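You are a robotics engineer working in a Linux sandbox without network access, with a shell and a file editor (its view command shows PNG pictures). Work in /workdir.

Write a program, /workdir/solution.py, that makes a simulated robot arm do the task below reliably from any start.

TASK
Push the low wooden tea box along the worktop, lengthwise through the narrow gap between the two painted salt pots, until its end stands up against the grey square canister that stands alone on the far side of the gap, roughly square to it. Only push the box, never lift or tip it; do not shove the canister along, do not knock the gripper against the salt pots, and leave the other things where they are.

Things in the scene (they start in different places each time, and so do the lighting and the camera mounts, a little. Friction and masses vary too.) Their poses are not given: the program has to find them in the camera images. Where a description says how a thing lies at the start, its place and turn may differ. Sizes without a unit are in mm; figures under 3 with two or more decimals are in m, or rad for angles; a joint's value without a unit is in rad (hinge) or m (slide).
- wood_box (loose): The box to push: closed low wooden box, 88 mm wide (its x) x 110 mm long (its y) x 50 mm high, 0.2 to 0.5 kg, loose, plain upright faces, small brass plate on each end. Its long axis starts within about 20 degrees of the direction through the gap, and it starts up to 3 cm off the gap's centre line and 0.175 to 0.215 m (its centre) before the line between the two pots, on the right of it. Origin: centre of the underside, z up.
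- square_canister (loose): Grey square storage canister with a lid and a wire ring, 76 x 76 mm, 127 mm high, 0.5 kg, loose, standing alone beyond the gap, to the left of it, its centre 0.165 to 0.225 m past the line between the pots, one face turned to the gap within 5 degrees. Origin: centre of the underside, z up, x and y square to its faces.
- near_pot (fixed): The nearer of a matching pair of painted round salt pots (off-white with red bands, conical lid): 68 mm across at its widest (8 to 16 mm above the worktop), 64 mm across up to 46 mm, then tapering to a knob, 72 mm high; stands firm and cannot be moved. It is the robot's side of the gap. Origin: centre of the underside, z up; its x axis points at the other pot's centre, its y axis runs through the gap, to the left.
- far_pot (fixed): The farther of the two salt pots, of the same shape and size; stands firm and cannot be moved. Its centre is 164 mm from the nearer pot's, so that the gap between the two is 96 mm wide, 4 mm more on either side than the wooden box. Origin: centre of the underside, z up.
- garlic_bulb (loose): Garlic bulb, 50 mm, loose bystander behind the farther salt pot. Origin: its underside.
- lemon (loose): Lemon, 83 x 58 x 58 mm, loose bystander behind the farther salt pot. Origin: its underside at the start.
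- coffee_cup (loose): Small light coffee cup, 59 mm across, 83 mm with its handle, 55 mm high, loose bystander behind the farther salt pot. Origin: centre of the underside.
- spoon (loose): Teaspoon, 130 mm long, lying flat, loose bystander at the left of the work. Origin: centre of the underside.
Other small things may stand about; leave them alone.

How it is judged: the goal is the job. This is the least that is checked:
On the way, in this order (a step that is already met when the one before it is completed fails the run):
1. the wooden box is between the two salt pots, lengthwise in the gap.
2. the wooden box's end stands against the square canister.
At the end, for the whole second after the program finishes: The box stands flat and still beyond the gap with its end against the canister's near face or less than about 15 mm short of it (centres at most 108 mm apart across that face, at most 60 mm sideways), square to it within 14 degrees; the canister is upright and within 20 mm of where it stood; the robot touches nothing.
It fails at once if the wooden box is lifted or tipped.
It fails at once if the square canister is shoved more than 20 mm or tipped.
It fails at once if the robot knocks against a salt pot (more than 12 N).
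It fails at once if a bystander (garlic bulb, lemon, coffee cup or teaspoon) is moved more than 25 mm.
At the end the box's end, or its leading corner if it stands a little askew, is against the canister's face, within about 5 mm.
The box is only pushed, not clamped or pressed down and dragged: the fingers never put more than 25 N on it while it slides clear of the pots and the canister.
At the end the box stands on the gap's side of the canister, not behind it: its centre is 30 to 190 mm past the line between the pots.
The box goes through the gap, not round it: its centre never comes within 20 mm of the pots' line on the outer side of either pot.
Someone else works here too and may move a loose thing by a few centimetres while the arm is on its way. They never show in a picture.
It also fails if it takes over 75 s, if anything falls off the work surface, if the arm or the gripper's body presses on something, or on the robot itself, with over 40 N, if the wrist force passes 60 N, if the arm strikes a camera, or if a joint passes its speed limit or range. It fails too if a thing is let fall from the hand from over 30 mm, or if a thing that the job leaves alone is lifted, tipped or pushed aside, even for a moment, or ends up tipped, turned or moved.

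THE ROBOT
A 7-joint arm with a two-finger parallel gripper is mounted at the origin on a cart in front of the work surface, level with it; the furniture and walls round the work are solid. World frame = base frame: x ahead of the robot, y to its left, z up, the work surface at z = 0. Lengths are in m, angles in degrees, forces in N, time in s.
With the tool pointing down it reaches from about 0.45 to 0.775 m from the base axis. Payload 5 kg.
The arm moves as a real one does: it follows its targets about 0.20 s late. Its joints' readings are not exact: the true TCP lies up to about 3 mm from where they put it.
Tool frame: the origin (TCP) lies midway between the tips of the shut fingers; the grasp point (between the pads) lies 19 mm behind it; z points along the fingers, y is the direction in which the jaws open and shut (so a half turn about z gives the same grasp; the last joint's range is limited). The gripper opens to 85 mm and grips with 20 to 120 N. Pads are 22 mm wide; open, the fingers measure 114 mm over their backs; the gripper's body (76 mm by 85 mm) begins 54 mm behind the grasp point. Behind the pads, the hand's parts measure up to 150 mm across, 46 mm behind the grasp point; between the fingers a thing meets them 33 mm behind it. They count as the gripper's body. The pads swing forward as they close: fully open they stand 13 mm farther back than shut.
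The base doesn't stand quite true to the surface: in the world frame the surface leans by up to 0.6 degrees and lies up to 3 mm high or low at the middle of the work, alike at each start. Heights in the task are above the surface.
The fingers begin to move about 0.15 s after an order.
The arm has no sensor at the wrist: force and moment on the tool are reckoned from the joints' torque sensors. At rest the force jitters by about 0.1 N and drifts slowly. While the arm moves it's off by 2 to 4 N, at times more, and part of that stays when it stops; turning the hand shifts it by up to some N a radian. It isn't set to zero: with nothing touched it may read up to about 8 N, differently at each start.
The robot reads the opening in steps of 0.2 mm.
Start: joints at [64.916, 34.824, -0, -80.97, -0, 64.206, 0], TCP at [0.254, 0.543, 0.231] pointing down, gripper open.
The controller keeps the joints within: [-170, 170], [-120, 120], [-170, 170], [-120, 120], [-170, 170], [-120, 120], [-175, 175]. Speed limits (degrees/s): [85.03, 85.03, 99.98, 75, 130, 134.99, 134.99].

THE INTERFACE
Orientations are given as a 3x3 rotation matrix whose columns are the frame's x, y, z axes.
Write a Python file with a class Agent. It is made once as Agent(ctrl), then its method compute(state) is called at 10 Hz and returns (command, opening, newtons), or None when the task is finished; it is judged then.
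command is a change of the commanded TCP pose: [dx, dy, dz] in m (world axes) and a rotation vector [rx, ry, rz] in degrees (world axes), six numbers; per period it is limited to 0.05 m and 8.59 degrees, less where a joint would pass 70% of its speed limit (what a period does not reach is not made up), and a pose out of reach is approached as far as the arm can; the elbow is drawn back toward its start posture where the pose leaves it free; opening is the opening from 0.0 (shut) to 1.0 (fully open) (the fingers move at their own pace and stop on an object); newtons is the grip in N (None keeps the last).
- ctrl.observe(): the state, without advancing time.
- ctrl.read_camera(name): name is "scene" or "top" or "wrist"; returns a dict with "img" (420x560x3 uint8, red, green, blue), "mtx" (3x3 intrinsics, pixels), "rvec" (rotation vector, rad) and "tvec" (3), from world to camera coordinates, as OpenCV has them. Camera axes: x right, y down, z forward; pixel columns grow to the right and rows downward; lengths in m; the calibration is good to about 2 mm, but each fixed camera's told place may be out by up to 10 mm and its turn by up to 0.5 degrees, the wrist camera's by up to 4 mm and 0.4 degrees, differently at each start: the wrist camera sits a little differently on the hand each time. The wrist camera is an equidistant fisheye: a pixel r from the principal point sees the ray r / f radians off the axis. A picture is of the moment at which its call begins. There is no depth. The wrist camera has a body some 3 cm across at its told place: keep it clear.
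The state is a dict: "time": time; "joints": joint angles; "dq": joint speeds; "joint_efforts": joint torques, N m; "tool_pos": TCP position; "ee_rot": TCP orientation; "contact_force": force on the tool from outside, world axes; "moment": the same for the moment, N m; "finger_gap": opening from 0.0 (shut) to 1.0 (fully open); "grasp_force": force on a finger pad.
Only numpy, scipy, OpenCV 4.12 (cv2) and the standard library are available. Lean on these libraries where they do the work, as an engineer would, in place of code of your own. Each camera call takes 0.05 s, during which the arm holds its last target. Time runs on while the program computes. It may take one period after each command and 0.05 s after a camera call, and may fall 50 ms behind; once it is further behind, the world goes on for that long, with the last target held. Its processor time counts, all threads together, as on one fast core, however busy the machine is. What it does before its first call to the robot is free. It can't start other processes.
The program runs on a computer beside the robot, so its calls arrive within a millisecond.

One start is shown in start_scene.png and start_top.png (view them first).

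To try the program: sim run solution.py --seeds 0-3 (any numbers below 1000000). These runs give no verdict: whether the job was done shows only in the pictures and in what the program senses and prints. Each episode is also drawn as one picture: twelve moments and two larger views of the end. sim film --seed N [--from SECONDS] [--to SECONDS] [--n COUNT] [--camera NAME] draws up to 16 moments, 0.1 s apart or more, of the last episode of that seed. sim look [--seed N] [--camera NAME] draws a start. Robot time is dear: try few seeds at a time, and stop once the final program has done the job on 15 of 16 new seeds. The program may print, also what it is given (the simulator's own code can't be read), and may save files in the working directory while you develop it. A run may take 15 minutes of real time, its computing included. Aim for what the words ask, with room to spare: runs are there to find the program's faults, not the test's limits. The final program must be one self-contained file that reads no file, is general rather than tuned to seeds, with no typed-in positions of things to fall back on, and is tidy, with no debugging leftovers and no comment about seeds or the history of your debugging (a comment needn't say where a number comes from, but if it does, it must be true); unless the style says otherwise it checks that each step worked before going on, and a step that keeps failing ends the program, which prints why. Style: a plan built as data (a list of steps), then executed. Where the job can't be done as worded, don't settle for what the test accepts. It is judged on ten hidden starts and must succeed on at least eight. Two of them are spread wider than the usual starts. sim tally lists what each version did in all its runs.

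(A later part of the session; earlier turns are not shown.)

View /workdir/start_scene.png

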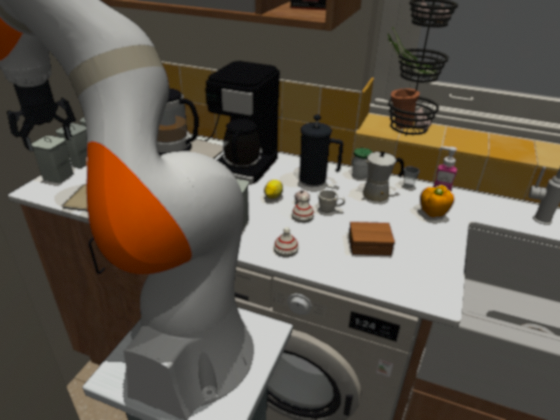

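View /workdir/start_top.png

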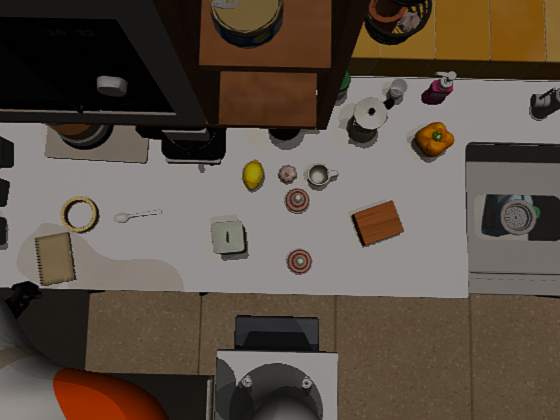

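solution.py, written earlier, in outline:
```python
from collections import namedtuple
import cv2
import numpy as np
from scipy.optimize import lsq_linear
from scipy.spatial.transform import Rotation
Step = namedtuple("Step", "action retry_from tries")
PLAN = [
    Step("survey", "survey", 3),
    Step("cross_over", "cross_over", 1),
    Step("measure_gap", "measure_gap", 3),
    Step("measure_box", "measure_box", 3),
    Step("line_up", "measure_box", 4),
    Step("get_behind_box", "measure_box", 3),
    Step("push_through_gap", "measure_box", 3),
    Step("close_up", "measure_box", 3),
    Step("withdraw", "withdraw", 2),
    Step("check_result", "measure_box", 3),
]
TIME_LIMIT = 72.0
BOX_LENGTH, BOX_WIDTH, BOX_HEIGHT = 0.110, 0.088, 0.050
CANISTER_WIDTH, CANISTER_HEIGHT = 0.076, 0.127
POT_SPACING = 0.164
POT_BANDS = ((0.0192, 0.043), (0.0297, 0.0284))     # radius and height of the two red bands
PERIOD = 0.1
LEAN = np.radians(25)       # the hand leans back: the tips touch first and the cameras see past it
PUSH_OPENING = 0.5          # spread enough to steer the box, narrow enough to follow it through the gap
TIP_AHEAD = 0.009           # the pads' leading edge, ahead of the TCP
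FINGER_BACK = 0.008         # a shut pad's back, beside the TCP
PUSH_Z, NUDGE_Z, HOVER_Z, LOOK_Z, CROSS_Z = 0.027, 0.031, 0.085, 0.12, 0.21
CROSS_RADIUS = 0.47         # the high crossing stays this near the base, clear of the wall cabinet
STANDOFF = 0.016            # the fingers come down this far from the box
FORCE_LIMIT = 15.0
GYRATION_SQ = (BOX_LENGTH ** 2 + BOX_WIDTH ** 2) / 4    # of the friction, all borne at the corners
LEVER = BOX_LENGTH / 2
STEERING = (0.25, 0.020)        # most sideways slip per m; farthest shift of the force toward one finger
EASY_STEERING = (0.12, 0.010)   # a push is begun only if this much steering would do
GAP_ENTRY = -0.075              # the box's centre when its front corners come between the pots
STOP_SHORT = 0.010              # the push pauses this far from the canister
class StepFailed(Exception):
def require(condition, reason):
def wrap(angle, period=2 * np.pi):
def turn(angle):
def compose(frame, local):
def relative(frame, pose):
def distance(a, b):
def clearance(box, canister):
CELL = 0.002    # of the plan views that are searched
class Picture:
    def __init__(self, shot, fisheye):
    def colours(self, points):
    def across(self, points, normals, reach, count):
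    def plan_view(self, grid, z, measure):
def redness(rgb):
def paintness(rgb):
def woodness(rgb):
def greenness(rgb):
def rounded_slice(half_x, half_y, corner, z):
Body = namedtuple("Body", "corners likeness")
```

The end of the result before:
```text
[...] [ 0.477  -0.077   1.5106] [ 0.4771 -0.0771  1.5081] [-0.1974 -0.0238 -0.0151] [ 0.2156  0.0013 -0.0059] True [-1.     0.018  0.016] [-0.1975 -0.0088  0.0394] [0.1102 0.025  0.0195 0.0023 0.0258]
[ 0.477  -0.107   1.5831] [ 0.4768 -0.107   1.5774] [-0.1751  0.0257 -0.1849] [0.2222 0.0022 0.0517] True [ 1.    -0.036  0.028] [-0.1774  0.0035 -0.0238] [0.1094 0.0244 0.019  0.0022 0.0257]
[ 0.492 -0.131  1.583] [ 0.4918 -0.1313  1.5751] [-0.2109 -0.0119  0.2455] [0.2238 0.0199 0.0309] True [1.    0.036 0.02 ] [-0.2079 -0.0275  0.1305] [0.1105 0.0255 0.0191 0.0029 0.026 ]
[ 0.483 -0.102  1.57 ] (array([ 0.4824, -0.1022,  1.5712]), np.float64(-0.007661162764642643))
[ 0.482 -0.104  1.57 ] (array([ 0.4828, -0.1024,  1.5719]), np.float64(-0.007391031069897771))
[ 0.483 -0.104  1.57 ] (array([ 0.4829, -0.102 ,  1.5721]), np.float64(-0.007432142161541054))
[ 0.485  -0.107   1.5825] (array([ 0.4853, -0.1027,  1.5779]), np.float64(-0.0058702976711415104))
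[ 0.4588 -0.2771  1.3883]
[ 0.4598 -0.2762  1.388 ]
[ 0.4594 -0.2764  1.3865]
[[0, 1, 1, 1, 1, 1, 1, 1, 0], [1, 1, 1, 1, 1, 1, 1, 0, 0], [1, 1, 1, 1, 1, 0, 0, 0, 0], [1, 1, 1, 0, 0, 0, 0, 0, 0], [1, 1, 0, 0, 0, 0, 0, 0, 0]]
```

```bash
cd /workdir; cat > tail.py <<'E'

import pickle, os
_A=Agent
class Agent(_A):
    def __init__(s,c):
        s.log=[];s.shots=[];s.cur='';s.tag=None
        for st in PLAN+[Step('nudge','',0)]:
            def mk(n):
                f=getattr(s,n)
                def g(*a):
                    s.cur=n
                    print(f"  {s.state['time']:.1f} {n}",np.round(a,3) if a else '',s.fmt(relative(s.gap,s.box)) if s.box is not None else '')
                    yield from f(*a)
                return g
            setattr(s,st.action,mk(st.action))
        super().__init__(c)
    def fmt(s,p): return f"({p[0]*1e3:.1f},{p[1]*1e3:.1f},{np.degrees(p[2]):.1f}d)"
    def picture(s,cam):
        sh=s.ctrl.read_camera(cam); s.shots.append((s.state['time'],s.cur,cam,sh,s.gap,s.box,s.floor,s.top_gap,s.top_canister)); return Picture(sh,cam=='wrist')
    def compute(s,st):
        r=super().compute(st)
        if s.box is not None and s.top_canister is not None:
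            h=s.planar(st['tool_pos'],st['ee_rot'])
            s.log.append(dict(t=st['time'],step=s.cur,box=relative(s.gap,s.box),hand=relative(s.gap,h),z=st['tool_pos'][2]-s.floor,f=np.r_[turn(-h[2])@st['contact_force'][:2],st['contact_force'][2]],can=relative(s.top_gap,s.top_canister),gap=s.gap,floor=s.floor,q=st['joints']))
        if r is None:
            n=len(os.listdir('data')); pickle.dump((s.log,s.shots),open(f'data/r{n}_{int(s.top_gap[0]*1e4)}.pkl','wb')); print('saved',f'r{n}_{int(s.top_gap[0]*1e4)}')
        return r
E
cat > show.py <<'E'
import pickle,sys,numpy as np
log,sh=pickle.load(open('data/'+sys.argv[1]+'.pkl','rb'))
k=int(sys.argv[2]); steps=sys.argv[3:]
f=lambda p:f"{p[0]*1e3:7.1f}{p[1]*1e3:6.1f}{np.degrees(p[2]):6.1f}"
for l in [l for l in log if l['step'] in steps][::k]:
    b=l['box'];print(f"{l['t']:5.2f} {l['step'][:6]} box{f(b)} m{(b[1]-b[0]*np.tan(b[2]))*1e3:6.1f} hand{f(l['hand'])} z{l['z']*1e3:4.0f} F{l['f'].round(1)} can{f(l['can'])} gap{f(l['gap'])} {l['floor']*1e3:.1f}")
E
cat solution.py tail.py > dbg.py; sim run dbg.py --seeds 5-6
```

```text
seed 5: stopped at 31.55 s: the program stopped with an error, or used up its computing time (31.55 s)
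  peaks (forces smoothed over 0.04 s; joint_speed as a share of its limit): {'wrist_N': 7.9, 'joint_speed': 0.69}
  printed:
    Traceback (most recent call last):
      File "/workdir/dbg.py", line 740, in compute
        n=len(os.listdir('data')); pickle.dump((s.log,s.shots),open(f'data/r{n}_{int(s.top_gap[0]*1e4)}.pkl','wb')); print('saved',f'r{n}_{int(s.top_gap[0]*1e4)}')
                                   ~~~~~~~~~~~^^^^^^^^^^^^^^^^^^^^^^^^^^^^^^^^^^^^^^^^^^^^^^^^^^^^^^^^^^^^^^^^^^^^^
    OSError: [Errno 27] File too large
      0.0 survey  
      0.1 cross_over  (-175.0,25.7,-10.6d)
      3.0 measure_gap  (-175.0,25.7,-10.6d)
      6.8 measure_box  (-175.0,25.7,-10.6d)
      9.2 line_up  (-174.0,25.1,-10.7d)
      9.2 get_behind_box  (-174.0,25.1,-10.7d)
      13.8 push_through_gap  (-174.3,24.4,-10.7d)
      27.2 close_up  (118.7,4.4,2.8d)
      29.8 withdraw  (133.7,4.9,2.8d)
      31.4 check_result  (133.7,4.9,2.8d)
    Done: the box is -0.6 mm from the canister, 7 mm sideways, -1.1 degrees askew; the canister gave 1.9 mm.
seed 6: stopped at 31.65 s: the program stopped with an error, or used up its computing time (31.65 s)
  peaks (forces smoothed over 0.04 s; joint_speed as a share of its limit): {'wrist_N': 4.14, 'joint_speed': 0.69}
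  printed:
    Traceback (most recent call last):
      File "/workdir/dbg.py", line 740, in compute
        n=len(os.listdir('data')); pickle.dump((s.log,s.shots),open(f'data/r{n}_{int(s.top_gap[0]*1e4)}.pkl','wb')); print('saved',f'r{n}_{int(s.top_gap[0]*1e4)}')
                                   ~~~~~~~~~~~^^^^^^^^^^^^^^^^^^^^^^^^^^^^^^^^^^^^^^^^^^^^^^^^^^^^^^^^^^^^^^^^^^^^^
    OSError: [Errno 27] File too large
      0.0 survey  
      0.1 cross_over  (-210.6,-11.4,14.1d)
      3.1 measure_gap  (-210.6,-11.4,14.1d)
      7.0 measure_box  (-210.6,-11.4,14.1d)
      9.5 line_up  (-208.8,-11.8,14.0d)
      9.5 get_behind_box  (-208.8,-11.8,14.0d)
      12.6 push_through_gap  (-207.9,-11.3,14.1d)
      27.9 close_up  (121.2,3.7,2.1d)
      29.9 withdraw  (134.1,4.0,2.2d)
      31.5 check_result  (134.1,4.0,2.2d)
    Done: the box is 0.5 mm from the canister, -10 mm sideways, -1.0 degrees askew; the canister gave 2.4 mm.
seed 5 drawn, picture: /workdir/pics/film_4_5.png
seed 6 drawn, picture: /workdir/pics/film_4_6.png
2 run
```

View /workdir/pics/film_4_5.png

```bash
cd /workdir; ls -la data; rm data/r*; python3 - <<'E'
s=open('tail.py').read()
s=s.replace("pickle.dump((s.log,s.shots),","pickle.dump((s.log,[x for i,x in enumerate(s.shots) if x[1] not in ('push_through_gap','get_behind_box','nudge') or i%6==0 or i in s.bad][:70]),")
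s=s.replace("s.tag=None","s.bad=set()")
s=s.replace("    def fmt(","    def adopt_pose(s):\n        s.bad.add(len(s.shots)-1); super().adopt_pose()\n    def fmt(")
open('tail.py','w').write(s)
E
cat solution.py tail.py > dbg.py; sim run dbg.py --seeds 10-13
```

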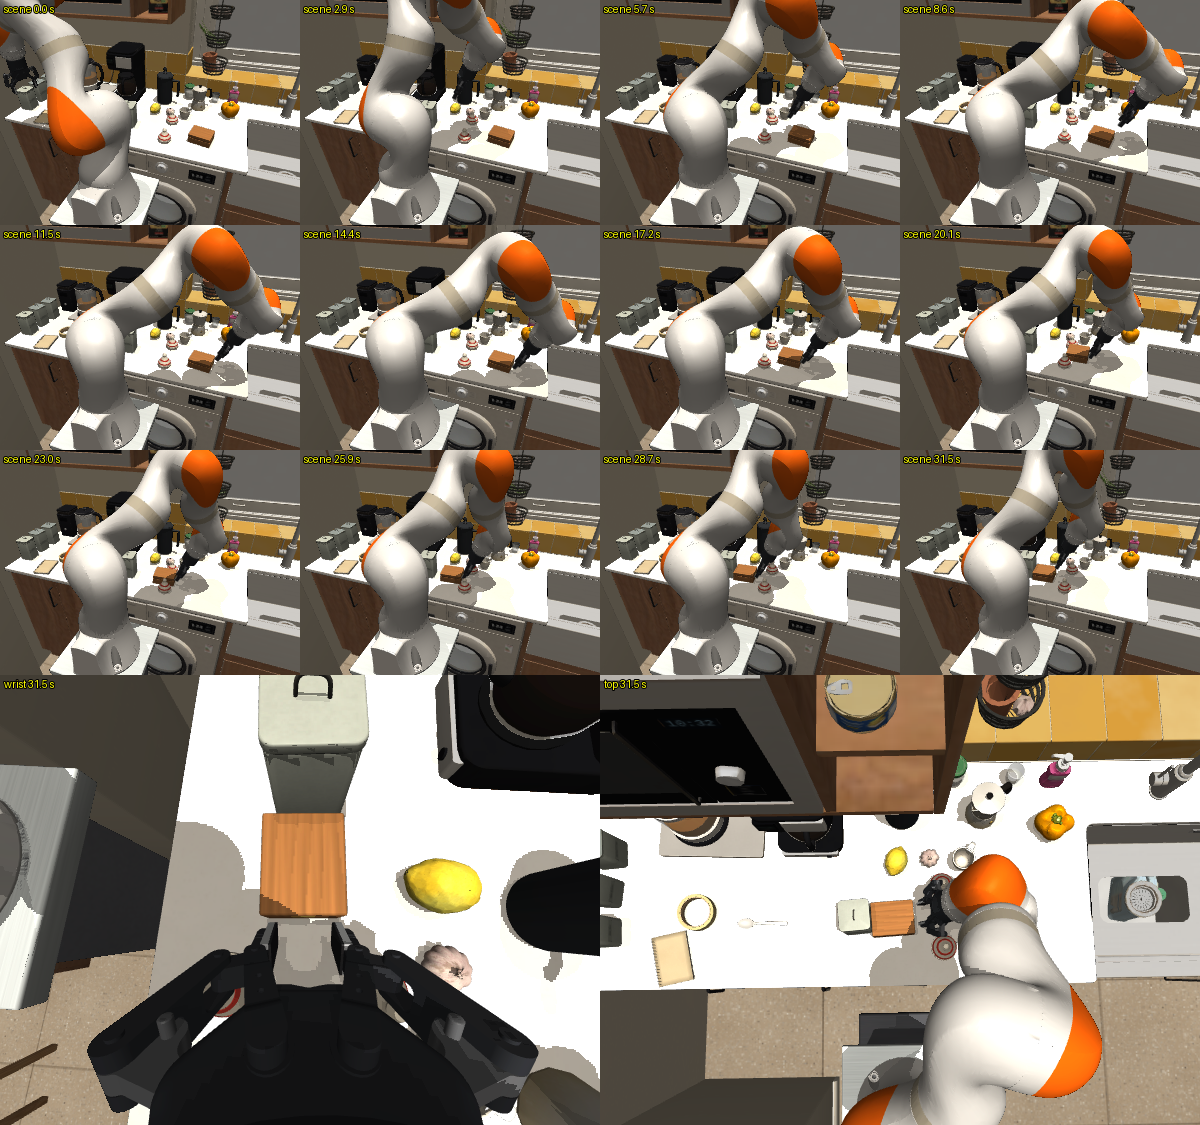

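```text
total 149012
drwxr-xr-x 2 agent agent     4096 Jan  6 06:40 .
drwxr-xr-x 4 agent agent     4096 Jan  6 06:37 ..
-rw-r--r-- 1 agent agent 18360664 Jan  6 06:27 p1_27403.pkl
-rw-r--r-- 1 agent agent 67108864 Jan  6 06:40 r1_4767.pkl
-rw-r--r-- 1 agent agent 67108864 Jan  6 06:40 r2_4860.pkl
seed 10: ran (47.15 s)
  peaks (forces smoothed over 0.04 s; joint_speed as a share of its limit): {'wrist_N': 2.87, 'joint_speed': 0.69}
  printed:
      0.0 survey  
      0.1 cross_over  (-176.5,3.4,-6.5d)
      3.1 measure_gap  (-176.5,3.4,-6.5d)
      7.0 measure_box  (-176.5,3.4,-6.5d)
      9.3 line_up  (-175.5,3.2,-6.5d)
      9.3 get_behind_box  (-175.5,3.2,-6.5d)
      13.3 push_through_gap  (-175.0,3.1,-6.5d)
      26.4 close_up  (104.6,6.2,3.8d)
      27.3 withdraw  (112.6,6.6,3.8d)
      28.9 check_result  (112.6,6.6,3.8d)
    29.1 s: check_result: the box is 3.7 mm from the canister, 14 mm sideways, 0.5 degrees askew; the canister gave 0.1 mm
      29.4 measure_box  (112.6,6.6,3.8d)
      30.3 line_up  (114.1,6.7,4.0d)
      30.3 get_behind_box  (114.1,6.7,4.0d)
      33.2 push_through_gap  (114.0,6.6,3.8d)
      33.6 close_up  (114.1,6.6,3.8d)
      35.8 withdraw  (120.0,7.0,3.8d)
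      37.4 check_result  (120.0,7.0,3.8d)
    37.5 s: check_result: the box is 3.4 mm from the canister, 16 mm sideways, -0.4 degrees askew; the canister gave 0.5 mm
      37.9 measure_box  (120.0,7.0,3.8d)
      38.8 line_up  (113.9,6.7,3.9d)
      38.8 get_behind_box  (113.9,6.7,3.9d)
      41.6 push_through_gap  (114.1,6.6,3.8d)
      42.1 close_up  (114.1,6.5,3.8d)
      43.8 withdraw  (118.2,6.8,3.9d)
      45.4 check_result  (118.2,6.8,3.9d)
    45.5 s: check_result: the box is 3.5 mm from the canister, 15 mm sideways, 0.1 degrees askew; the canister gave 0.5 mm
    Giving up at check_result: the box is 3.5 mm from the canister, 15 mm sideways, 0.1 degrees askew; the canister gave 0.5 mm
    saved r2_4860
seed 11: ran (31.1 s)
  peaks (forces smoothed over 0.04 s; joint_speed as a share of its limit): {'wrist_N': 3.07, 'joint_speed': 0.69}
  printed:
      0.0 survey  
      0.1 cross_over  (-190.6,-27.6,0.5d)
      3.2 measure_gap  (-190.6,-27.6,0.5d)
      7.0 measure_box  (-190.6,-27.6,0.5d)
      9.4 line_up  (-188.3,-28.5,0.4d)
      9.4 get_behind_box  (-188.3,-28.5,0.4d)
      13.0 push_through_gap  (-187.9,-27.7,0.3d)
      25.6 close_up  (76.3,2.8,2.7d)
      28.0 withdraw  (89.9,3.4,2.7d)
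      29.6 check_result  (89.9,3.4,2.7d)
    Done: the box is -1.2 mm from the canister, 15 mm sideways, -0.8 degrees askew; the canister gave 1.3 mm.
    saved r3_4374
seed 12: ran (30.25 s)
  peaks (forces smoothed over 0.04 s; joint_speed as a share of its limit): {'wrist_N': 3.3, 'joint_speed': 0.69}
  printed:
      0.0 survey  
      0.1 cross_over  (-180.6,-24.7,1.7d)
      3.0 measure_gap  (-180.6,-24.7,1.7d)
      6.8 measure_box  (-180.6,-24.7,1.7d)
      9.2 line_up  (-178.9,-25.9,1.7d)
      9.2 get_behind_box  (-178.9,-25.9,1.7d)
      12.8 push_through_gap  (-178.4,-25.9,1.6d)
      24.8 close_up  (76.1,-1.7,-0.9d)
      27.1 withdraw  (90.2,-2.0,-0.9d)
      28.8 check_result  (90.2,-2.0,-0.9d)
    Done: the box is -1.0 mm from the canister, -18 mm sideways, -0.8 degrees askew; the canister gave 1.5 mm.
    saved r1_4643
seed 13: ran (46.35 s)
  peaks (forces smoothed over 0.04 s; joint_speed as a share of its limit): {'wrist_N': 2.53, 'joint_speed': 0.69}
  printed:
      0.0 survey  
      0.1 cross_over  (-176.8,-26.0,12.5d)
      2.5 measure_gap  (-176.8,-26.0,12.5d)
      6.2 measure_box  (-176.8,-26.0,12.5d)
      8.6 line_up  (-173.9,-26.3,12.6d)
      8.6 get_behind_box  (-173.9,-26.3,12.6d)
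      11.6 push_through_gap  (-173.0,-25.4,12.6d)
      24.1 close_up  (88.8,-2.0,-0.5d)
      24.9 withdraw  (96.2,-2.1,-0.4d)
      26.6 check_result  (96.2,-2.1,-0.4d)
    26.7 s: check_result: the box is 4.1 mm from the canister, -20 mm sideways, -0.2 degrees askew; the canister gave 0.4 mm
      27.1 measure_box  (96.2,-2.1,-0.4d)
      28.1 line_up  (98.3,-2.5,-0.4d)
      28.1 get_behind_box  (98.3,-2.5,-0.4d)
      31.1 push_through_gap  (98.0,-2.3,-0.5d)
      31.5 close_up  (98.1,-2.3,-0.4d)
      33.8 withdraw  (104.6,-2.3,-0.4d)
      35.4 check_result  (104.6,-2.3,-0.4d)
    35.5 s: check_result: the box is 4.0 mm from the canister, -20 mm sideways, -0.2 degrees askew; the canister gave 0.3 mm
      35.9 measure_box  (104.6,-2.3,-0.4d)
      37.4 line_up  (98.1,-2.3,-0.4d)
      37.4 get_behind_box  (98.1,-2.3,-0.4d)
      40.2 push_through_gap  (98.0,-2.3,-0.5d)
      40.7 close_up  (98.2,-2.3,-0.4d)
      43.0 withdraw  (104.9,-2.4,-0.4d)
      44.6 check_result  (104.9,-2.4,-0.4d)
    44.7 s: check_result: the box is 4.2 mm from the canister, -20 mm sideways, 0.0 degrees askew; the canister gave 0.4 mm
    Giving up at check_result: the box is 4.2 mm from the canister, -20 mm sideways, 0.0 degrees askew; the canister gave 0.4 mm
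    saved r4_5028
seed 10 drawn, picture: /workdir/pics/film_8_10.png
seed 11 drawn, picture: /workdir/pics/film_8_11.png
seed 12 drawn, picture: /workdir/pics/film_8_12.png
seed 13 drawn, picture: /workdir/pics/film_8_13.png
4 run
```

```bash
cd /workdir; python3 show.py r3_4374 3 push_through_gap; python3 show.py r3_4374 1 close_up withdraw; python3 show.py r1_4643 1 close_up;  python3 show.py r4_5028 4 push_through_gap | head -22
cat > t4.py <<'E'
from solution import *
import pickle,sys
np.set_printoptions(precision=2,suppress=True,linewidth=170)
out=[]
for n in ('r2_4860','r4_5028','r3_4374','r1_4643'):
    log,sh=pickle.load(open(f'data/{n}.pkl','rb'))
    S=[s for s in sh if s[1]=='close_up'][:12]; ref=None
    for t,_,cam,shot,gap,box,fl,tg,tc in S:
        p=Picture(shot,False)
        if ref is None: c=search_canister(p,tg); ref=far_rim_offsets(p,c)
        d=far_rim_offsets(p,c)-ref
        print(n,round(t,2),np.isfinite(d).sum(),round(np.nanmean(d)*1e3,2),round(np.nanstd(d)*1e3,2),relative(c,search_canister(p,tg))*[1e3,1e3,57])
    q=p.mtx@p.rot@(np.r_[c[:2],.12]-p.eye);u,v=(q[:2]/q[2]).astype(int)
    im=shot['img'][v-30:v+30,u-30:u+70]
    out.append(np.hstack([cv2.resize(im[...,::-1],None,fx=7,fy=7,interpolation=0),cv2.cvtColor(cv2.resize((greenness((im+4.)/p.white)*255).astype('u1'),None,fx=7,fy=7,interpolation=0),8)]))
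cv2.imwrite('m.png',np.vstack(out))
E
python3 t4.py
```

View /workdir/m.png

```text
13.00 push_t box -187.9 -27.7   0.3 m -26.7 hand -268.3 -29.0   0.4 z  27 F[ 0.7  1.3 -2.1] can  180.0  -7.0   2.6 gap  455.1-137.3  84.4 -9.2
13.55 push_t box -187.6 -27.7   0.2 m -26.9 hand -263.6 -29.0   0.4 z  27 F[-0.3  1.4 -1.8] can  180.2  -7.1   2.4 gap  455.1-137.3  84.4 -9.2
14.05 push_t box -187.9 -27.6   0.3 m -26.6 hand -254.7 -29.0   0.4 z  27 F[-0.6  1.7 -1.5] can  180.1  -7.0   3.0 gap  455.1-137.3  84.4 -9.2
14.55 push_t box -179.4 -27.1   3.0 m -17.8 hand -243.1 -31.9   2.9 z  27 F[-2.7  0.8 -1.3] can  180.0  -7.1   2.9 gap  455.1-137.3  84.4 -9.2
15.05 push_t box -167.4 -26.1   5.3 m -10.4 hand -230.9 -33.7   5.4 z  27 F[-1.6  1.1 -1.2] can  180.1  -6.8   2.4 gap  455.1-137.3  84.4 -9.2
15.55 push_t box -155.6 -24.2   6.8 m  -5.7 hand -218.8 -33.5   6.9 z  27 F[-1.3  0.8 -2.1] can  180.1  -7.0   2.6 gap  455.1-137.3  84.4 -9.2
16.05 push_t box -143.8 -21.8   7.5 m  -2.9 hand -206.9 -32.1   7.7 z  27 F[-1.3  1.3 -1.3] can  180.1  -7.2   2.0 gap  455.1-137.3  84.4 -9.2
16.55 push_t box -132.0 -19.2   7.7 m  -1.3 hand -195.1 -29.7   8.0 z  27 F[-1.9  0.9 -1.6] can  180.2  -7.0   2.7 gap  455.1-137.3  84.4 -9.2
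17.05 push_t box -120.3 -16.4   7.6 m  -0.4 hand -183.4 -26.8   7.8 z  27 F[-1.7  0.9 -0.8] can  180.2  -7.0   2.8 gap  455.1-137.3  84.4 -9.2
17.55 push_t box -108.6 -13.6   7.1 m  -0.1 hand -171.7 -23.5   7.4 z  27 F[-2.1 -1.  -1.8] can  180.1  -7.1   2.9 gap  455.1-137.3  84.4 -9.2
18.05 push_t box  -98.0 -10.0   5.9 m   0.1 hand -161.4 -18.6   6.2 z  27 F[-2.5  0.4 -1.4] can  180.1  -7.0   2.5 gap  455.4-136.1  84.7 -9.4
18.55 push_t box  -86.1  -7.8   5.0 m  -0.3 hand -149.7 -15.4   5.3 z  27 F[-1.8  0.3 -1. ] can  180.1  -7.2   2.7 gap  455.3-136.1  84.7 -9.4
19.05 push_t box  -74.2  -6.1   4.4 m  -0.5 hand -137.8 -12.9   4.6 z  27 F[-2.1  1.4 -0. ] can  180.2  -7.0   2.9 gap  455.1-136.2  84.6 -9.3
19.55 push_t box  -62.1  -4.9   4.0 m  -0.5 hand -125.8 -11.2   4.2 z  27 F[-2.6  1.2 -0.7] can  180.3  -7.2   2.8 gap  454.9-136.3  84.6 -9.3
20.05 push_t box  -50.1  -3.8   3.7 m  -0.5 hand -113.8  -9.7   3.9 z  27 F[-2.3  0.3 -0.6] can  180.2  -7.2   2.9 gap  454.7-136.4  84.5 -9.3
20.55 push_t box  -38.1  -2.9   3.5 m  -0.5 hand -101.9  -8.5   3.7 z  27 F[-2.7  1.5  0.4] can  180.2  -7.1   2.8 gap  454.4-136.4  84.4 -9.3
21.05 push_t box  -26.1  -2.1   3.3 m  -0.6 hand  -89.9  -7.5   3.5 z  27 F[-1.6  1.9  0.4] can  180.1  -7.0   2.7 gap  454.2-136.4  84.4 -9.3
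21.55 push_t box  -14.0  -1.3   3.1 m  -0.6 hand  -77.9  -6.6   3.3 z  27 F[-2.   1.7 -0.4] can  180.1  -7.0   2.4 gap  454.0-136.4  84.3 -9.3
22.05 push_t box   -2.0  -0.6   2.9 m  -0.5 hand  -65.9  -5.6   3.0 z  27 F[-1.9  0.6 -0.3] can  180.0  -7.2   3.0 gap  453.7-136.5  84.3 -9.3
22.55 push_t box   10.0  -0.0   2.9 m  -0.5 hand  -53.9  -4.9   3.0 z  27 F[-2.4  1.3 -1.4] can  180.1  -7.0   2.6 gap  453.5-136.5  84.3 -9.3
23.05 push_t box   22.0   0.6   2.8 m  -0.5 hand  -41.9  -4.3   2.9 z  27 F[-2.9  2.1 -0.5] can  180.2  -7.0   2.7 gap  453.2-136.5  84.2 -9.3
23.55 push_t box   34.0   1.1   2.7 m  -0.5 hand  -29.9  -3.7   2.9 z  27 F[-2.   1.4 -0.4] can  180.0  -7.2   2.6 gap  453.0-136.5  84.2 -9.3
24.05 push_t box   46.0   1.6   2.6 m  -0.5 hand  -17.9  -3.1   2.8 z  27 F[-2.3  1.3 -0.6] can  180.1  -6.9   2.8 gap  452.8-136.5  84.1 -9.3
24.55 push_t box   58.0   2.1   2.6 m  -0.5 hand   -5.9  -2.6   2.8 z  27 F[-1.7  1.3 -1.2] can  180.2  -7.0   2.9 gap  452.6-136.4  84.1 -9.4
25.05 push_t box   69.9   2.5   2.6 m  -0.7 hand    6.0  -2.3   2.8 z  27 F[-2.4  0.3 -1.5] can  180.1  -7.2   2.7 gap  452.4-136.4  84.2 -9.3
25.50 push_t box   73.3   2.6   2.7 m  -0.8 hand   13.5  -2.0   2.9 z  27 F[-2.6  1.3 -0.8] can  180.1  -7.2   2.7 gap  452.4-136.4  84.1 -9.3
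25.60 close_ box   76.3   2.8   2.7 m  -0.8 hand   13.8  -2.0   2.9 z  27 F[-2.9  1.3 -0.3] can  180.1  -6.9   2.6 gap  452.4-136.4  84.1 -9.3
25.80 close_ box   76.3   2.8   2.7 m  -0.8 hand   13.9  -2.0   2.9 z  27 F[-3.   1.1  0.4] can  180.1  -6.9   2.6 gap  452.4-136.4  84.1 -9.3
25.90 close_ box   76.3   2.8   2.7 m  -0.8 hand   14.1  -2.0   2.9 z  27 F[-3.   0.9  0.4] can  180.1  -6.9   2.6 gap  452.4-136.4  84.1 -9.3
26.00 close_ box   76.3   2.8   2.7 m  -0.8 hand   14.7  -2.0   2.9 z  27 F[-3.6  0.8  0.3] can  180.1  -6.9   2.6 gap  452.4-136.4  84.1 -9.3
26.10 close_ box   76.3   2.8   2.7 m  -0.8 hand   15.8  -1.9   2.9 z  27 F[-2.1  2.1  0.1] can  180.1  -6.9   2.6 gap  452.4-136.4  84.1 -9.3
26.20 close_ box   76.3   2.8   2.7 m  -0.8 hand   17.3  -1.8   2.9 z  27 F[-2.3  2.5 -0.3] can  180.1  -6.9   2.6 gap  452.4-136.4  84.1 -9.3
26.30 close_ box   76.3   2.8   2.7 m  -0.8 hand   18.8  -1.7   2.9 z  27 F[-2.9  2.2 -0.8] can  180.1  -6.9   2.6 gap  452.4-136.4  84.1 -9.3
26.40 close_ box   76.3   2.8   2.7 m  -0.8 hand   20.2  -1.7   2.9 z  27 F[-2.7  1.6 -1. ] can  180.1  -6.9   2.6 gap  452.4-136.4  84.1 -9.3
26.50 close_ box   76.3   2.8   2.7 m  -0.8 hand   21.1  -1.6   2.9 z  27 F[-1.4  1.3 -1.3] can  180.1  -6.9   2.6 gap  452.4-136.4  84.1 -9.3
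26.65 close_ box   76.3   2.8   2.7 m  -0.8 hand   22.1  -1.6   2.9 z  27 F[-2.   1.  -1.8] can  180.1  -6.9   2.6 gap  452.4-136.4  84.1 -9.3
26.80 close_ box   76.3   2.8   2.7 m  -0.8 hand   22.8  -1.5   2.9 z  27 F[-1.9  1.1 -1.2] can  180.1  -6.9   2.6 gap  452.4-136.4  84.1 -9.3
26.95 close_ box   76.3   2.8   2.7 m  -0.8 hand   23.4  -1.5   2.9 z  27 F[-2.2  0.8 -1.6] can  180.1  -6.9   2.6 gap  452.4-136.4  84.1 -9.3
27.10 close_ box   76.3   2.8   2.7 m  -0.8 hand   24.0  -1.5   2.9 z  27 F[-1.7  1.2 -1.7] can  180.1  -6.9   2.6 gap  452.4-136.4  84.1 -9.3
27.25 close_ box   76.3   2.8   2.7 m  -0.8 hand   24.6  -1.4   2.9 z  27 F[-2.1  0.4 -1. ] can  180.1  -6.9   2.6 gap  452.4-136.4  84.1 -9.3
27.40 close_ box   76.3   2.8   2.7 m  -0.8 hand   25.2  -1.4   2.9 z  27 F[-1.7  0.4 -1. ] can  180.1  -6.9   2.6 gap  452.4-136.4  84.1 -9.3
27.55 close_ box   76.3   2.8   2.7 m  -0.8 hand   25.8  -1.4   2.9 z  27 F[-1.9  0.6 -1.8] can  180.1  -6.9   2.6 gap  452.4-136.4  84.1 -9.3
27.70 close_ box   76.3   2.8   2.7 m  -0.8 hand   26.4  -1.4   2.9 z  27 F[-2.9  0.3 -1.6] can  180.1  -6.9   2.6 gap  452.4-136.4  84.1 -9.3
27.85 close_ box   76.3   2.8   2.7 m  -0.8 hand   26.9  -1.4   2.9 z  27 F[-4.4  0.9 -1.1] can  180.1  -6.9   2.6 gap  452.4-136.4  84.1 -9.3
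28.00 withdr box   89.9   3.4   2.7 m  -0.8 hand   27.4  -1.3   2.9 z  27 F[-3.9  1.2 -0.7] can  180.1  -6.9   2.6 gap  452.4-136.4  84.1 -9.3
28.15 withdr box   89.9   3.4   2.7 m  -0.8 hand   28.0  -1.3   2.9 z  27 F[-3.5  1.3 -0.1] can  180.1  -6.9   2.6 gap  452.4-136.4  84.1 -9.3
28.25 withdr box   89.9   3.4   2.7 m  -0.8 hand   27.7  -1.3   2.9 z  27 F[-0.7  1.1 -1. ] can  180.1  -6.9   2.6 gap  452.4-136.4  84.1 -9.3
28.35 withdr box   89.9   3.4   2.7 m  -0.8 hand   26.3  -1.3   2.9 z  27 F[ 0.6  0.8 -0.9] can  180.1  -6.9   2.6 gap  452.4-136.4  84.1 -9.3
28.45 withdr box   89.9   3.4   2.7 m  -0.8 hand   24.2  -1.4   2.9 z  27 F[ 0.6  2.6 -1.4] can  180.1  -6.9   2.6 gap  452.4-136.4  84.1 -9.3
28.55 withdr box   89.9   3.4   2.7 m  -0.8 hand   22.3  -1.5   2.9 z  27 F[ 0.9  2.7 -2. ] can  180.1  -6.9   2.6 gap  452.4-136.4  84.1 -9.3
28.65 withdr box   89.9   3.4   2.7 m  -0.8 hand   21.3  -1.5   2.9 z  29 F[ 0.6  1.7 -3. ] can  180.1  -6.9   2.6 gap  452.4-136.4  84.1 -9.3
28.75 withdr box   89.9   3.4   2.7 m  -0.8 hand   20.9  -1.5   2.9 z  33 F[-0.1  1.3 -2.9] can  180.1  -6.9   2.6 gap  452.4-136.4  84.1 -9.3
28.85 withdr box   89.9   3.4   2.7 m  -0.8 hand   20.7  -1.6   2.9 z  41 F[-0.8  0.9 -3.8] can  180.1  -6.9   2.6 gap  452.4-136.4  84.1 -9.3
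28.95 withdr box   89.9   3.4   2.7 m  -0.8 hand   20.6  -1.7   2.9 z  51 F[-0.9  1.7 -2.7] can  180.1  -6.9   2.6 gap  452.4-136.4  84.1 -9.3
29.05 withdr box   89.9   3.4   2.7 m  -0.8 hand   20.5  -1.8   2.9 z  63 F[ 0.3  1.6 -2.7] can  180.1  -6.9   2.6 gap  452.4-136.4  84.1 -9.3
29.15 withdr box   89.9   3.4   2.7 m  -0.8 hand   20.5  -1.8   2.9 z  73 F[ 0.5  2.8 -1.4] can  180.1  -6.9   2.6 gap  452.4-136.4  84.1 -9.3
29.25 withdr box   89.9   3.4   2.7 m  -0.8 hand   20.5  -1.8   2.9 z  79 F[-1.   1.  -1.8] can  180.1  -6.9   2.6 gap  452.4-136.4  84.1 -9.3
29.35 withdr box   89.9   3.4   2.7 m  -0.8 hand   20.5  -1.7   2.9 z  83 F[-0.   1.5 -1.3] can  180.1  -6.9   2.6 gap  452.4-136.4  84.1 -9.3
29.45 withdr box   89.9   3.4   2.7 m  -0.8 hand   20.5  -1.7   2.9 z  84 F[-0.6  1.2 -1.4] can  180.1  -6.9   2.6 gap  452.4-136.4  84.1 -9.3
29.55 withdr box   89.9   3.4   2.7 m  -0.8 hand   20.5  -1.6   2.9 z  85 F[-0.8  1.  -1.2] can  180.1  -6.9   2.6 gap  452.4-136.4  84.1 -9.3
24.75 close_ box   76.1  -1.7  -0.9 m  -0.6 hand   10.2  -1.1  -0.7 z  27 F[ 1.5 -1.3  1.6] can  179.8  14.9  -0.5 gap  466.1 -87.2  87.7 -3.8
24.95 close_ box   76.1  -1.7  -0.9 m  -0.6 hand   10.4  -1.1  -0.7 z  27 F[ 1.3 -1.3  1.5] can  179.8  14.9  -0.5 gap  466.1 -87.2  87.7 -3.8
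25.05 close_ box   76.1  -1.7  -0.9 m  -0.6 hand   10.6  -1.1  -0.7 z  27 F[ 0.9 -1.6  1.4] can  179.8  14.9  -0.5 gap  466.1 -87.2  87.7 -3.8
25.15 close_ box   76.1  -1.7  -0.9 m  -0.6 hand   11.3  -1.1  -0.7 z  27 F[ 1.  -0.5  0.6] can  179.8  14.9  -0.5 gap  466.1 -87.2  87.7 -3.8
25.25 close_ box   76.1  -1.7  -0.9 m  -0.6 hand   12.4  -1.2  -0.7 z  27 F[-0.1  0.   0.1] can  179.8  14.9  -0.5 gap  466.1 -87.2  87.7 -3.8
25.35 close_ box   76.1  -1.7  -0.9 m  -0.6 hand   14.0  -1.2  -0.7 z  27 F[-0.   0.6 -0.4] can  179.8  14.9  -0.5 gap  466.1 -87.2  87.7 -3.8
25.45 close_ box   76.1  -1.7  -0.9 m  -0.6 hand   15.6  -1.2  -0.7 z  27 F[-0.3 -0.6  0. ] can  179.8  14.9  -0.5 gap  466.1 -87.2  87.7 -3.8
25.55 close_ box   76.1  -1.7  -0.9 m  -0.6 hand   17.1  -1.2  -0.7 z  27 F[ 1.5 -0.3  0.6] can  179.8  14.9  -0.5 gap  466.1 -87.2  87.7 -3.8
25.65 close_ box   76.1  -1.7  -0.9 m  -0.6 hand   18.1  -1.2  -0.7 z  27 F[ 1.7 -0.3  1.5] can  179.8  14.9  -0.5 gap  466.1 -87.2  87.7 -3.8
25.80 close_ box   76.1  -1.7  -0.9 m  -0.6 hand   19.1  -1.2  -0.7 z  27 F[1.8 0.3 1.2] can  179.8  14.9  -0.5 gap  466.1 -87.2  87.7 -3.8
25.95 close_ box   76.1  -1.7  -0.9 m  -0.6 hand   19.8  -1.2  -0.7 z  27 F[1.9 0.3 1.1] can  179.8  14.9  -0.5 gap  466.1 -87.2  87.7 -3.8
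26.10 close_ box   76.1  -1.7  -0.9 m  -0.6 hand   20.4  -1.3  -0.7 z  27 F[ 2.  -0.3  1.2] can  179.8  14.9  -0.5 gap  466.1 -87.2  87.7 -3.8
26.25 close_ box   76.1  -1.7  -0.9 m  -0.6 hand   21.0  -1.3  -0.7 z  27 F[ 0.1 -1.   1.3] can  179.8  14.9  -0.5 gap  466.1 -87.2  87.7 -3.8
26.40 close_ box   76.1  -1.7  -0.9 m  -0.6 hand   21.6  -1.3  -0.7 z  27 F[ 0.  -0.9  1.2] can  179.8  14.9  -0.5 gap  466.1 -87.2  87.7 -3.8
26.55 close_ box   76.1  -1.7  -0.9 m  -0.6 hand   22.2  -1.3  -0.7 z  27 F[-0.  -1.1  1.1] can  179.8  14.9  -0.5 gap  466.1 -87.2  87.7 -3.8
26.70 close_ box   76.1  -1.7  -0.9 m  -0.6 hand   22.8  -1.3  -0.7 z  27 F[ 0.5 -0.3  1.7] can  179.8  14.9  -0.5 gap  466.1 -87.2  87.7 -3.8
26.85 close_ box   76.1  -1.7  -0.9 m  -0.6 hand   23.4  -1.3  -0.7 z  27 F[0.8 0.  0.9] can  179.8  14.9  -0.5 gap  466.1 -87.2  87.7 -3.8
27.00 close_ box   76.1  -1.7  -0.9 m  -0.6 hand   23.9  -1.3  -0.7 z  27 F[-0.2 -0.1  1.2] can  179.8  14.9  -0.5 gap  466.1 -87.2  87.7 -3.8
11.60 push_t box -172.9 -25.4  12.6 m  13.4 hand -251.9 -43.8  12.6 z  27 F[2.6 0.3 1.2] can  192.6  15.7  -0.4 gap  500.3   5.5  89.7 -4.2
12.35 push_t box -173.1 -25.3  12.5 m  13.2 hand -244.0 -42.0  12.6 z  27 F[ 2.3 -0.6  0.9] can  192.5  15.8  -1.0 gap  500.3   5.5  89.7 -4.2
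13.00 push_t box -169.6 -24.0  12.0 m  12.2 hand -232.4 -38.6  12.1 z  27 F[ 0.7 -1.2  1.6] can  192.4  15.8  -0.7 gap  500.3   5.5  89.7 -4.2
13.65 push_t box -153.2 -18.9   9.6 m   6.9 hand -217.8 -31.3   9.8 z  27 F[ 0.7 -0.4  1.8] can  192.2  16.0  -1.1 gap  500.3   5.5  89.7 -4.2
14.35 push_t box -138.2 -14.9   8.0 m   4.5 hand -201.9 -24.9   8.1 z  27 F[ 1.1 -0.7 -0. ] can  192.5  16.1  -0.0 gap  500.3   5.5  89.7 -4.2
15.00 push_t box -123.1 -11.3   6.6 m   2.9 hand -187.0 -19.8   6.7 z  27 F[0.4 0.5 0.7] can  192.7  15.6  -0.2 gap  500.3   5.5  89.7 -4.2
15.65 push_t box -106.4  -6.9   4.8 m   1.9 hand -171.8 -13.9   5.0 z  27 F[ 0.  -0.1  0.5] can  193.2  15.2  -0.3 gap  500.6   5.6  89.8 -4.1
16.35 push_t box  -91.0  -3.8   2.8 m   0.7 hand -155.2  -8.2   3.0 z  27 F[ 0.5  0.3 -0.1] can  192.4  16.1  -0.9 gap  500.7   5.4  89.9 -3.9
17.00 push_t box  -75.3  -2.1   1.5 m  -0.1 hand -139.7  -4.9   1.6 z  27 F[ 0.  -0.4  0.2] can  192.4  16.0  -0.7 gap  500.5   5.1  89.9 -3.9
17.65 push_t box  -58.0  -1.2   0.8 m  -0.4 hand -123.7  -3.3   0.9 z  27 F[0.5 0.3 0.1] can  192.3  16.1   0.2 gap  500.2   5.0  89.8 -3.9
18.35 push_t box  -42.5  -0.9   0.6 m  -0.4 hand -106.9  -2.7   0.7 z  27 F[1.4 0.1 0.1] can  192.7  15.8  -0.7 gap  500.0   4.9  89.7 -4.0
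19.00 push_t box  -27.0  -0.6   0.2 m  -0.5 hand  -91.5  -1.9   0.2 z  27 F[-0.2 -0.3  1.7] can  192.4  16.0  -0.2 gap  499.7   4.8  89.7 -4.1
19.65 push_t box   -9.8  -0.5  -0.1 m  -0.5 hand  -75.6  -1.6   0.0 z  27 F[ 0.6 -0.   2.2] can  192.2  15.9  -0.7 gap  499.4   4.8  89.6 -4.1
20.35 push_t box    5.7  -0.6  -0.3 m  -0.6 hand  -58.8  -1.3  -0.3 z  27 F[ 0.6 -0.8  2.7] can  192.9  15.7  -0.4 gap  499.1   4.7  89.6 -4.2
21.00 push_t box   21.2  -0.7  -0.4 m  -0.6 hand  -43.3  -1.4  -0.4 z  27 F[-0.2  0.8  2. ] can  192.4  15.8  -0.9 gap  498.8   4.7  89.6 -4.3
21.65 push_t box   38.5  -1.0  -0.7 m  -0.6 hand  -27.4  -1.4  -0.5 z  27 F[0.1 0.  2.4] can  192.2  15.8  -0.2 gap  498.5   4.7  89.5 -4.4
22.35 push_t box   54.0  -1.2  -0.6 m  -0.6 hand  -10.7  -1.6  -0.5 z  27 F[0.1 0.5 3.3] can  192.2  16.2  -0.6 gap  498.2   4.6  89.5 -4.5
23.00 push_t box   69.5  -1.6  -0.7 m  -0.8 hand    4.7  -2.1  -0.5 z  27 F[0.9 0.6 1.5] can  193.1  15.3  -0.4 gap  497.9   4.7  89.5 -4.5
23.65 push_t box   86.2  -2.0  -0.5 m  -1.2 hand   20.5  -2.7  -0.3 z  27 F[-0.4  1.1  1.3] can  192.9  15.5  -0.5 gap  497.7   4.6  89.5 -4.6
31.30 push_t box   98.1  -2.3  -0.4 m  -1.6 hand   18.4  -2.0  -0.4 z  27 F[ 2.  -0.1  1.6] can  192.9  15.2  -0.5 gap  497.6   4.6  89.5 -4.6
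40.60 push_t box   98.1  -2.3  -0.4 m  -1.6 hand   18.1  -1.8  -0.4 z  27 F[ 2.  -0.3  1.6] can  192.7  15.6  -0.4 gap  497.6   4.5  89.5 -4.6
r2_4860 26.4 24 0.0 0.0 [0. 0. 0.]
r2_4860 27.3 24 0.42 0.51 [-0.08  0.26  0.24]
r2_4860 33.65 24 0.25 0.56 [-0.09  0.72  0.16]
r2_4860 34.25 22 0.09 0.42 [-0.12  0.41  0.58]
r2_4860 34.4 24 -0.1 0.46 [-0.24  0.5   0.24]
r2_4860 34.55 22 0.09 0.58 [-0.    0.49  0.19]
r2_4860 34.7 24 -0.02 0.49 [-0.19  0.58  0.74]
r2_4860 34.85 24 0.1 0.54 [-0.21  0.34  0.21]
r2_4860 35.0 24 0.46 0.41 [-0.2  -0.07  0.13]
r2_4860 35.15 23 0.07 0.47 [-0.05  0.39  0.08]
r2_4860 35.3 24 0.69 0.52 [0.04 0.16 0.24]
r2_4860 35.45 24 0.06 0.44 [-0.1   0.25  0.3 ]
r4_5028 24.05 25 0.0 0.0 [0. 0. 0.]
r4_5028 24.95 25 0.4 0.42 [0.09 0.37 0.56]
r4_5028 31.5 24 0.04 0.35 [ 0.42 -0.15  0.19]
r4_5028 32.1 25 0.04 0.4 [ 0.14 -0.04  0.32]
r4_5028 32.25 25 -0.12 0.45 [ 0.48 -0.13  0.34]
r4_5028 32.4 25 -0.06 0.65 [ 0.23 -0.35  0.91]
r4_5028 32.55 24 0.08 0.37 [ 0.41 -0.29  0.75]
r4_5028 32.7 25 0.0 0.45 [0.3  0.1  0.53]
r4_5028 32.85 25 0.08 0.54 [ 0.71 -0.5   0.22]
r4_5028 33.0 25 -0.08 0.48 [-0.15  0.22  0.42]
r4_5028 33.15 25 0.1 0.57 [ 0.35 -0.16  0.14]
r4_5028 33.3 25 -0.06 0.45 [0.31 0.   0.23]
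r3_4374 25.6 25 0.0 0.0 [0. 0. 0.]
r3_4374 26.5 25 -0.22 0.35 [-0.07 -0.1   0.15]
r3_4374 26.65 25 -0.08 0.39 [-0.07 -0.31  0.16]
r3_4374 26.8 25 0.04 0.37 [ 0.02 -0.1   0.03]
r3_4374 26.95 25 -0.24 0.38 [-0.02 -0.17  0.09]
r3_4374 27.1 25 -0.26 0.38 [-0.18 -0.2   0.02]
r3_4374 27.25 25 -0.34 0.46 [-0.05 -0.18 -0.14]
r3_4374 27.4 25 -0.22 0.45 [ 0.04 -0.1   0.06]
r3_4374 27.55 25 -0.22 0.32 [ 0.2  -0.27 -0.38]
r3_4374 27.7 25 -0.26 0.4 [ 0.11 -0.17 -0.2 ]
r3_4374 27.85 25 -0.26 0.53 [ 0.19 -0.22  0.48]
r3_4374 28.0 25 0.54 0.6 [ 1.01 -0.22  0.53]
r1_4643 24.75 25 0.0 0.0 [0. 0. 0.]
r1_4643 25.65 25 -0.16 0.37 [-0.17  0.08 -0.51]
r1_4643 25.8 25 -0.14 0.36 [-0.53  0.13  0.3 ]
r1_4643 25.95 25 -0.28 0.38 [-0.51  0.11 -0.13]
r1_4643 26.1 25 -0.1 0.28 [-0.22 -0.   -0.35]
r1_4643 26.25 25 -0.16 0.34 [-0.05 -0.09 -0.08]
r1_4643 26.4 25 -0.32 0.44 [-0.11 -0.02 -0.35]
r1_4643 26.55 25 -0.26 0.32 [ 0.02  0.08 -0.29]
r1_4643 26.7 25 -0.32 0.34 [ 0.03  0.07 -0.04]
r1_4643 26.85 25 -0.28 0.35 [ 0.08 -0.09 -0.32]
r1_4643 27.0 25 -0.12 0.45 [ 0.4  -0.08  0.15]
r1_4643 27.15 25 0.44 0.5 [0.7  0.01 0.16]
```

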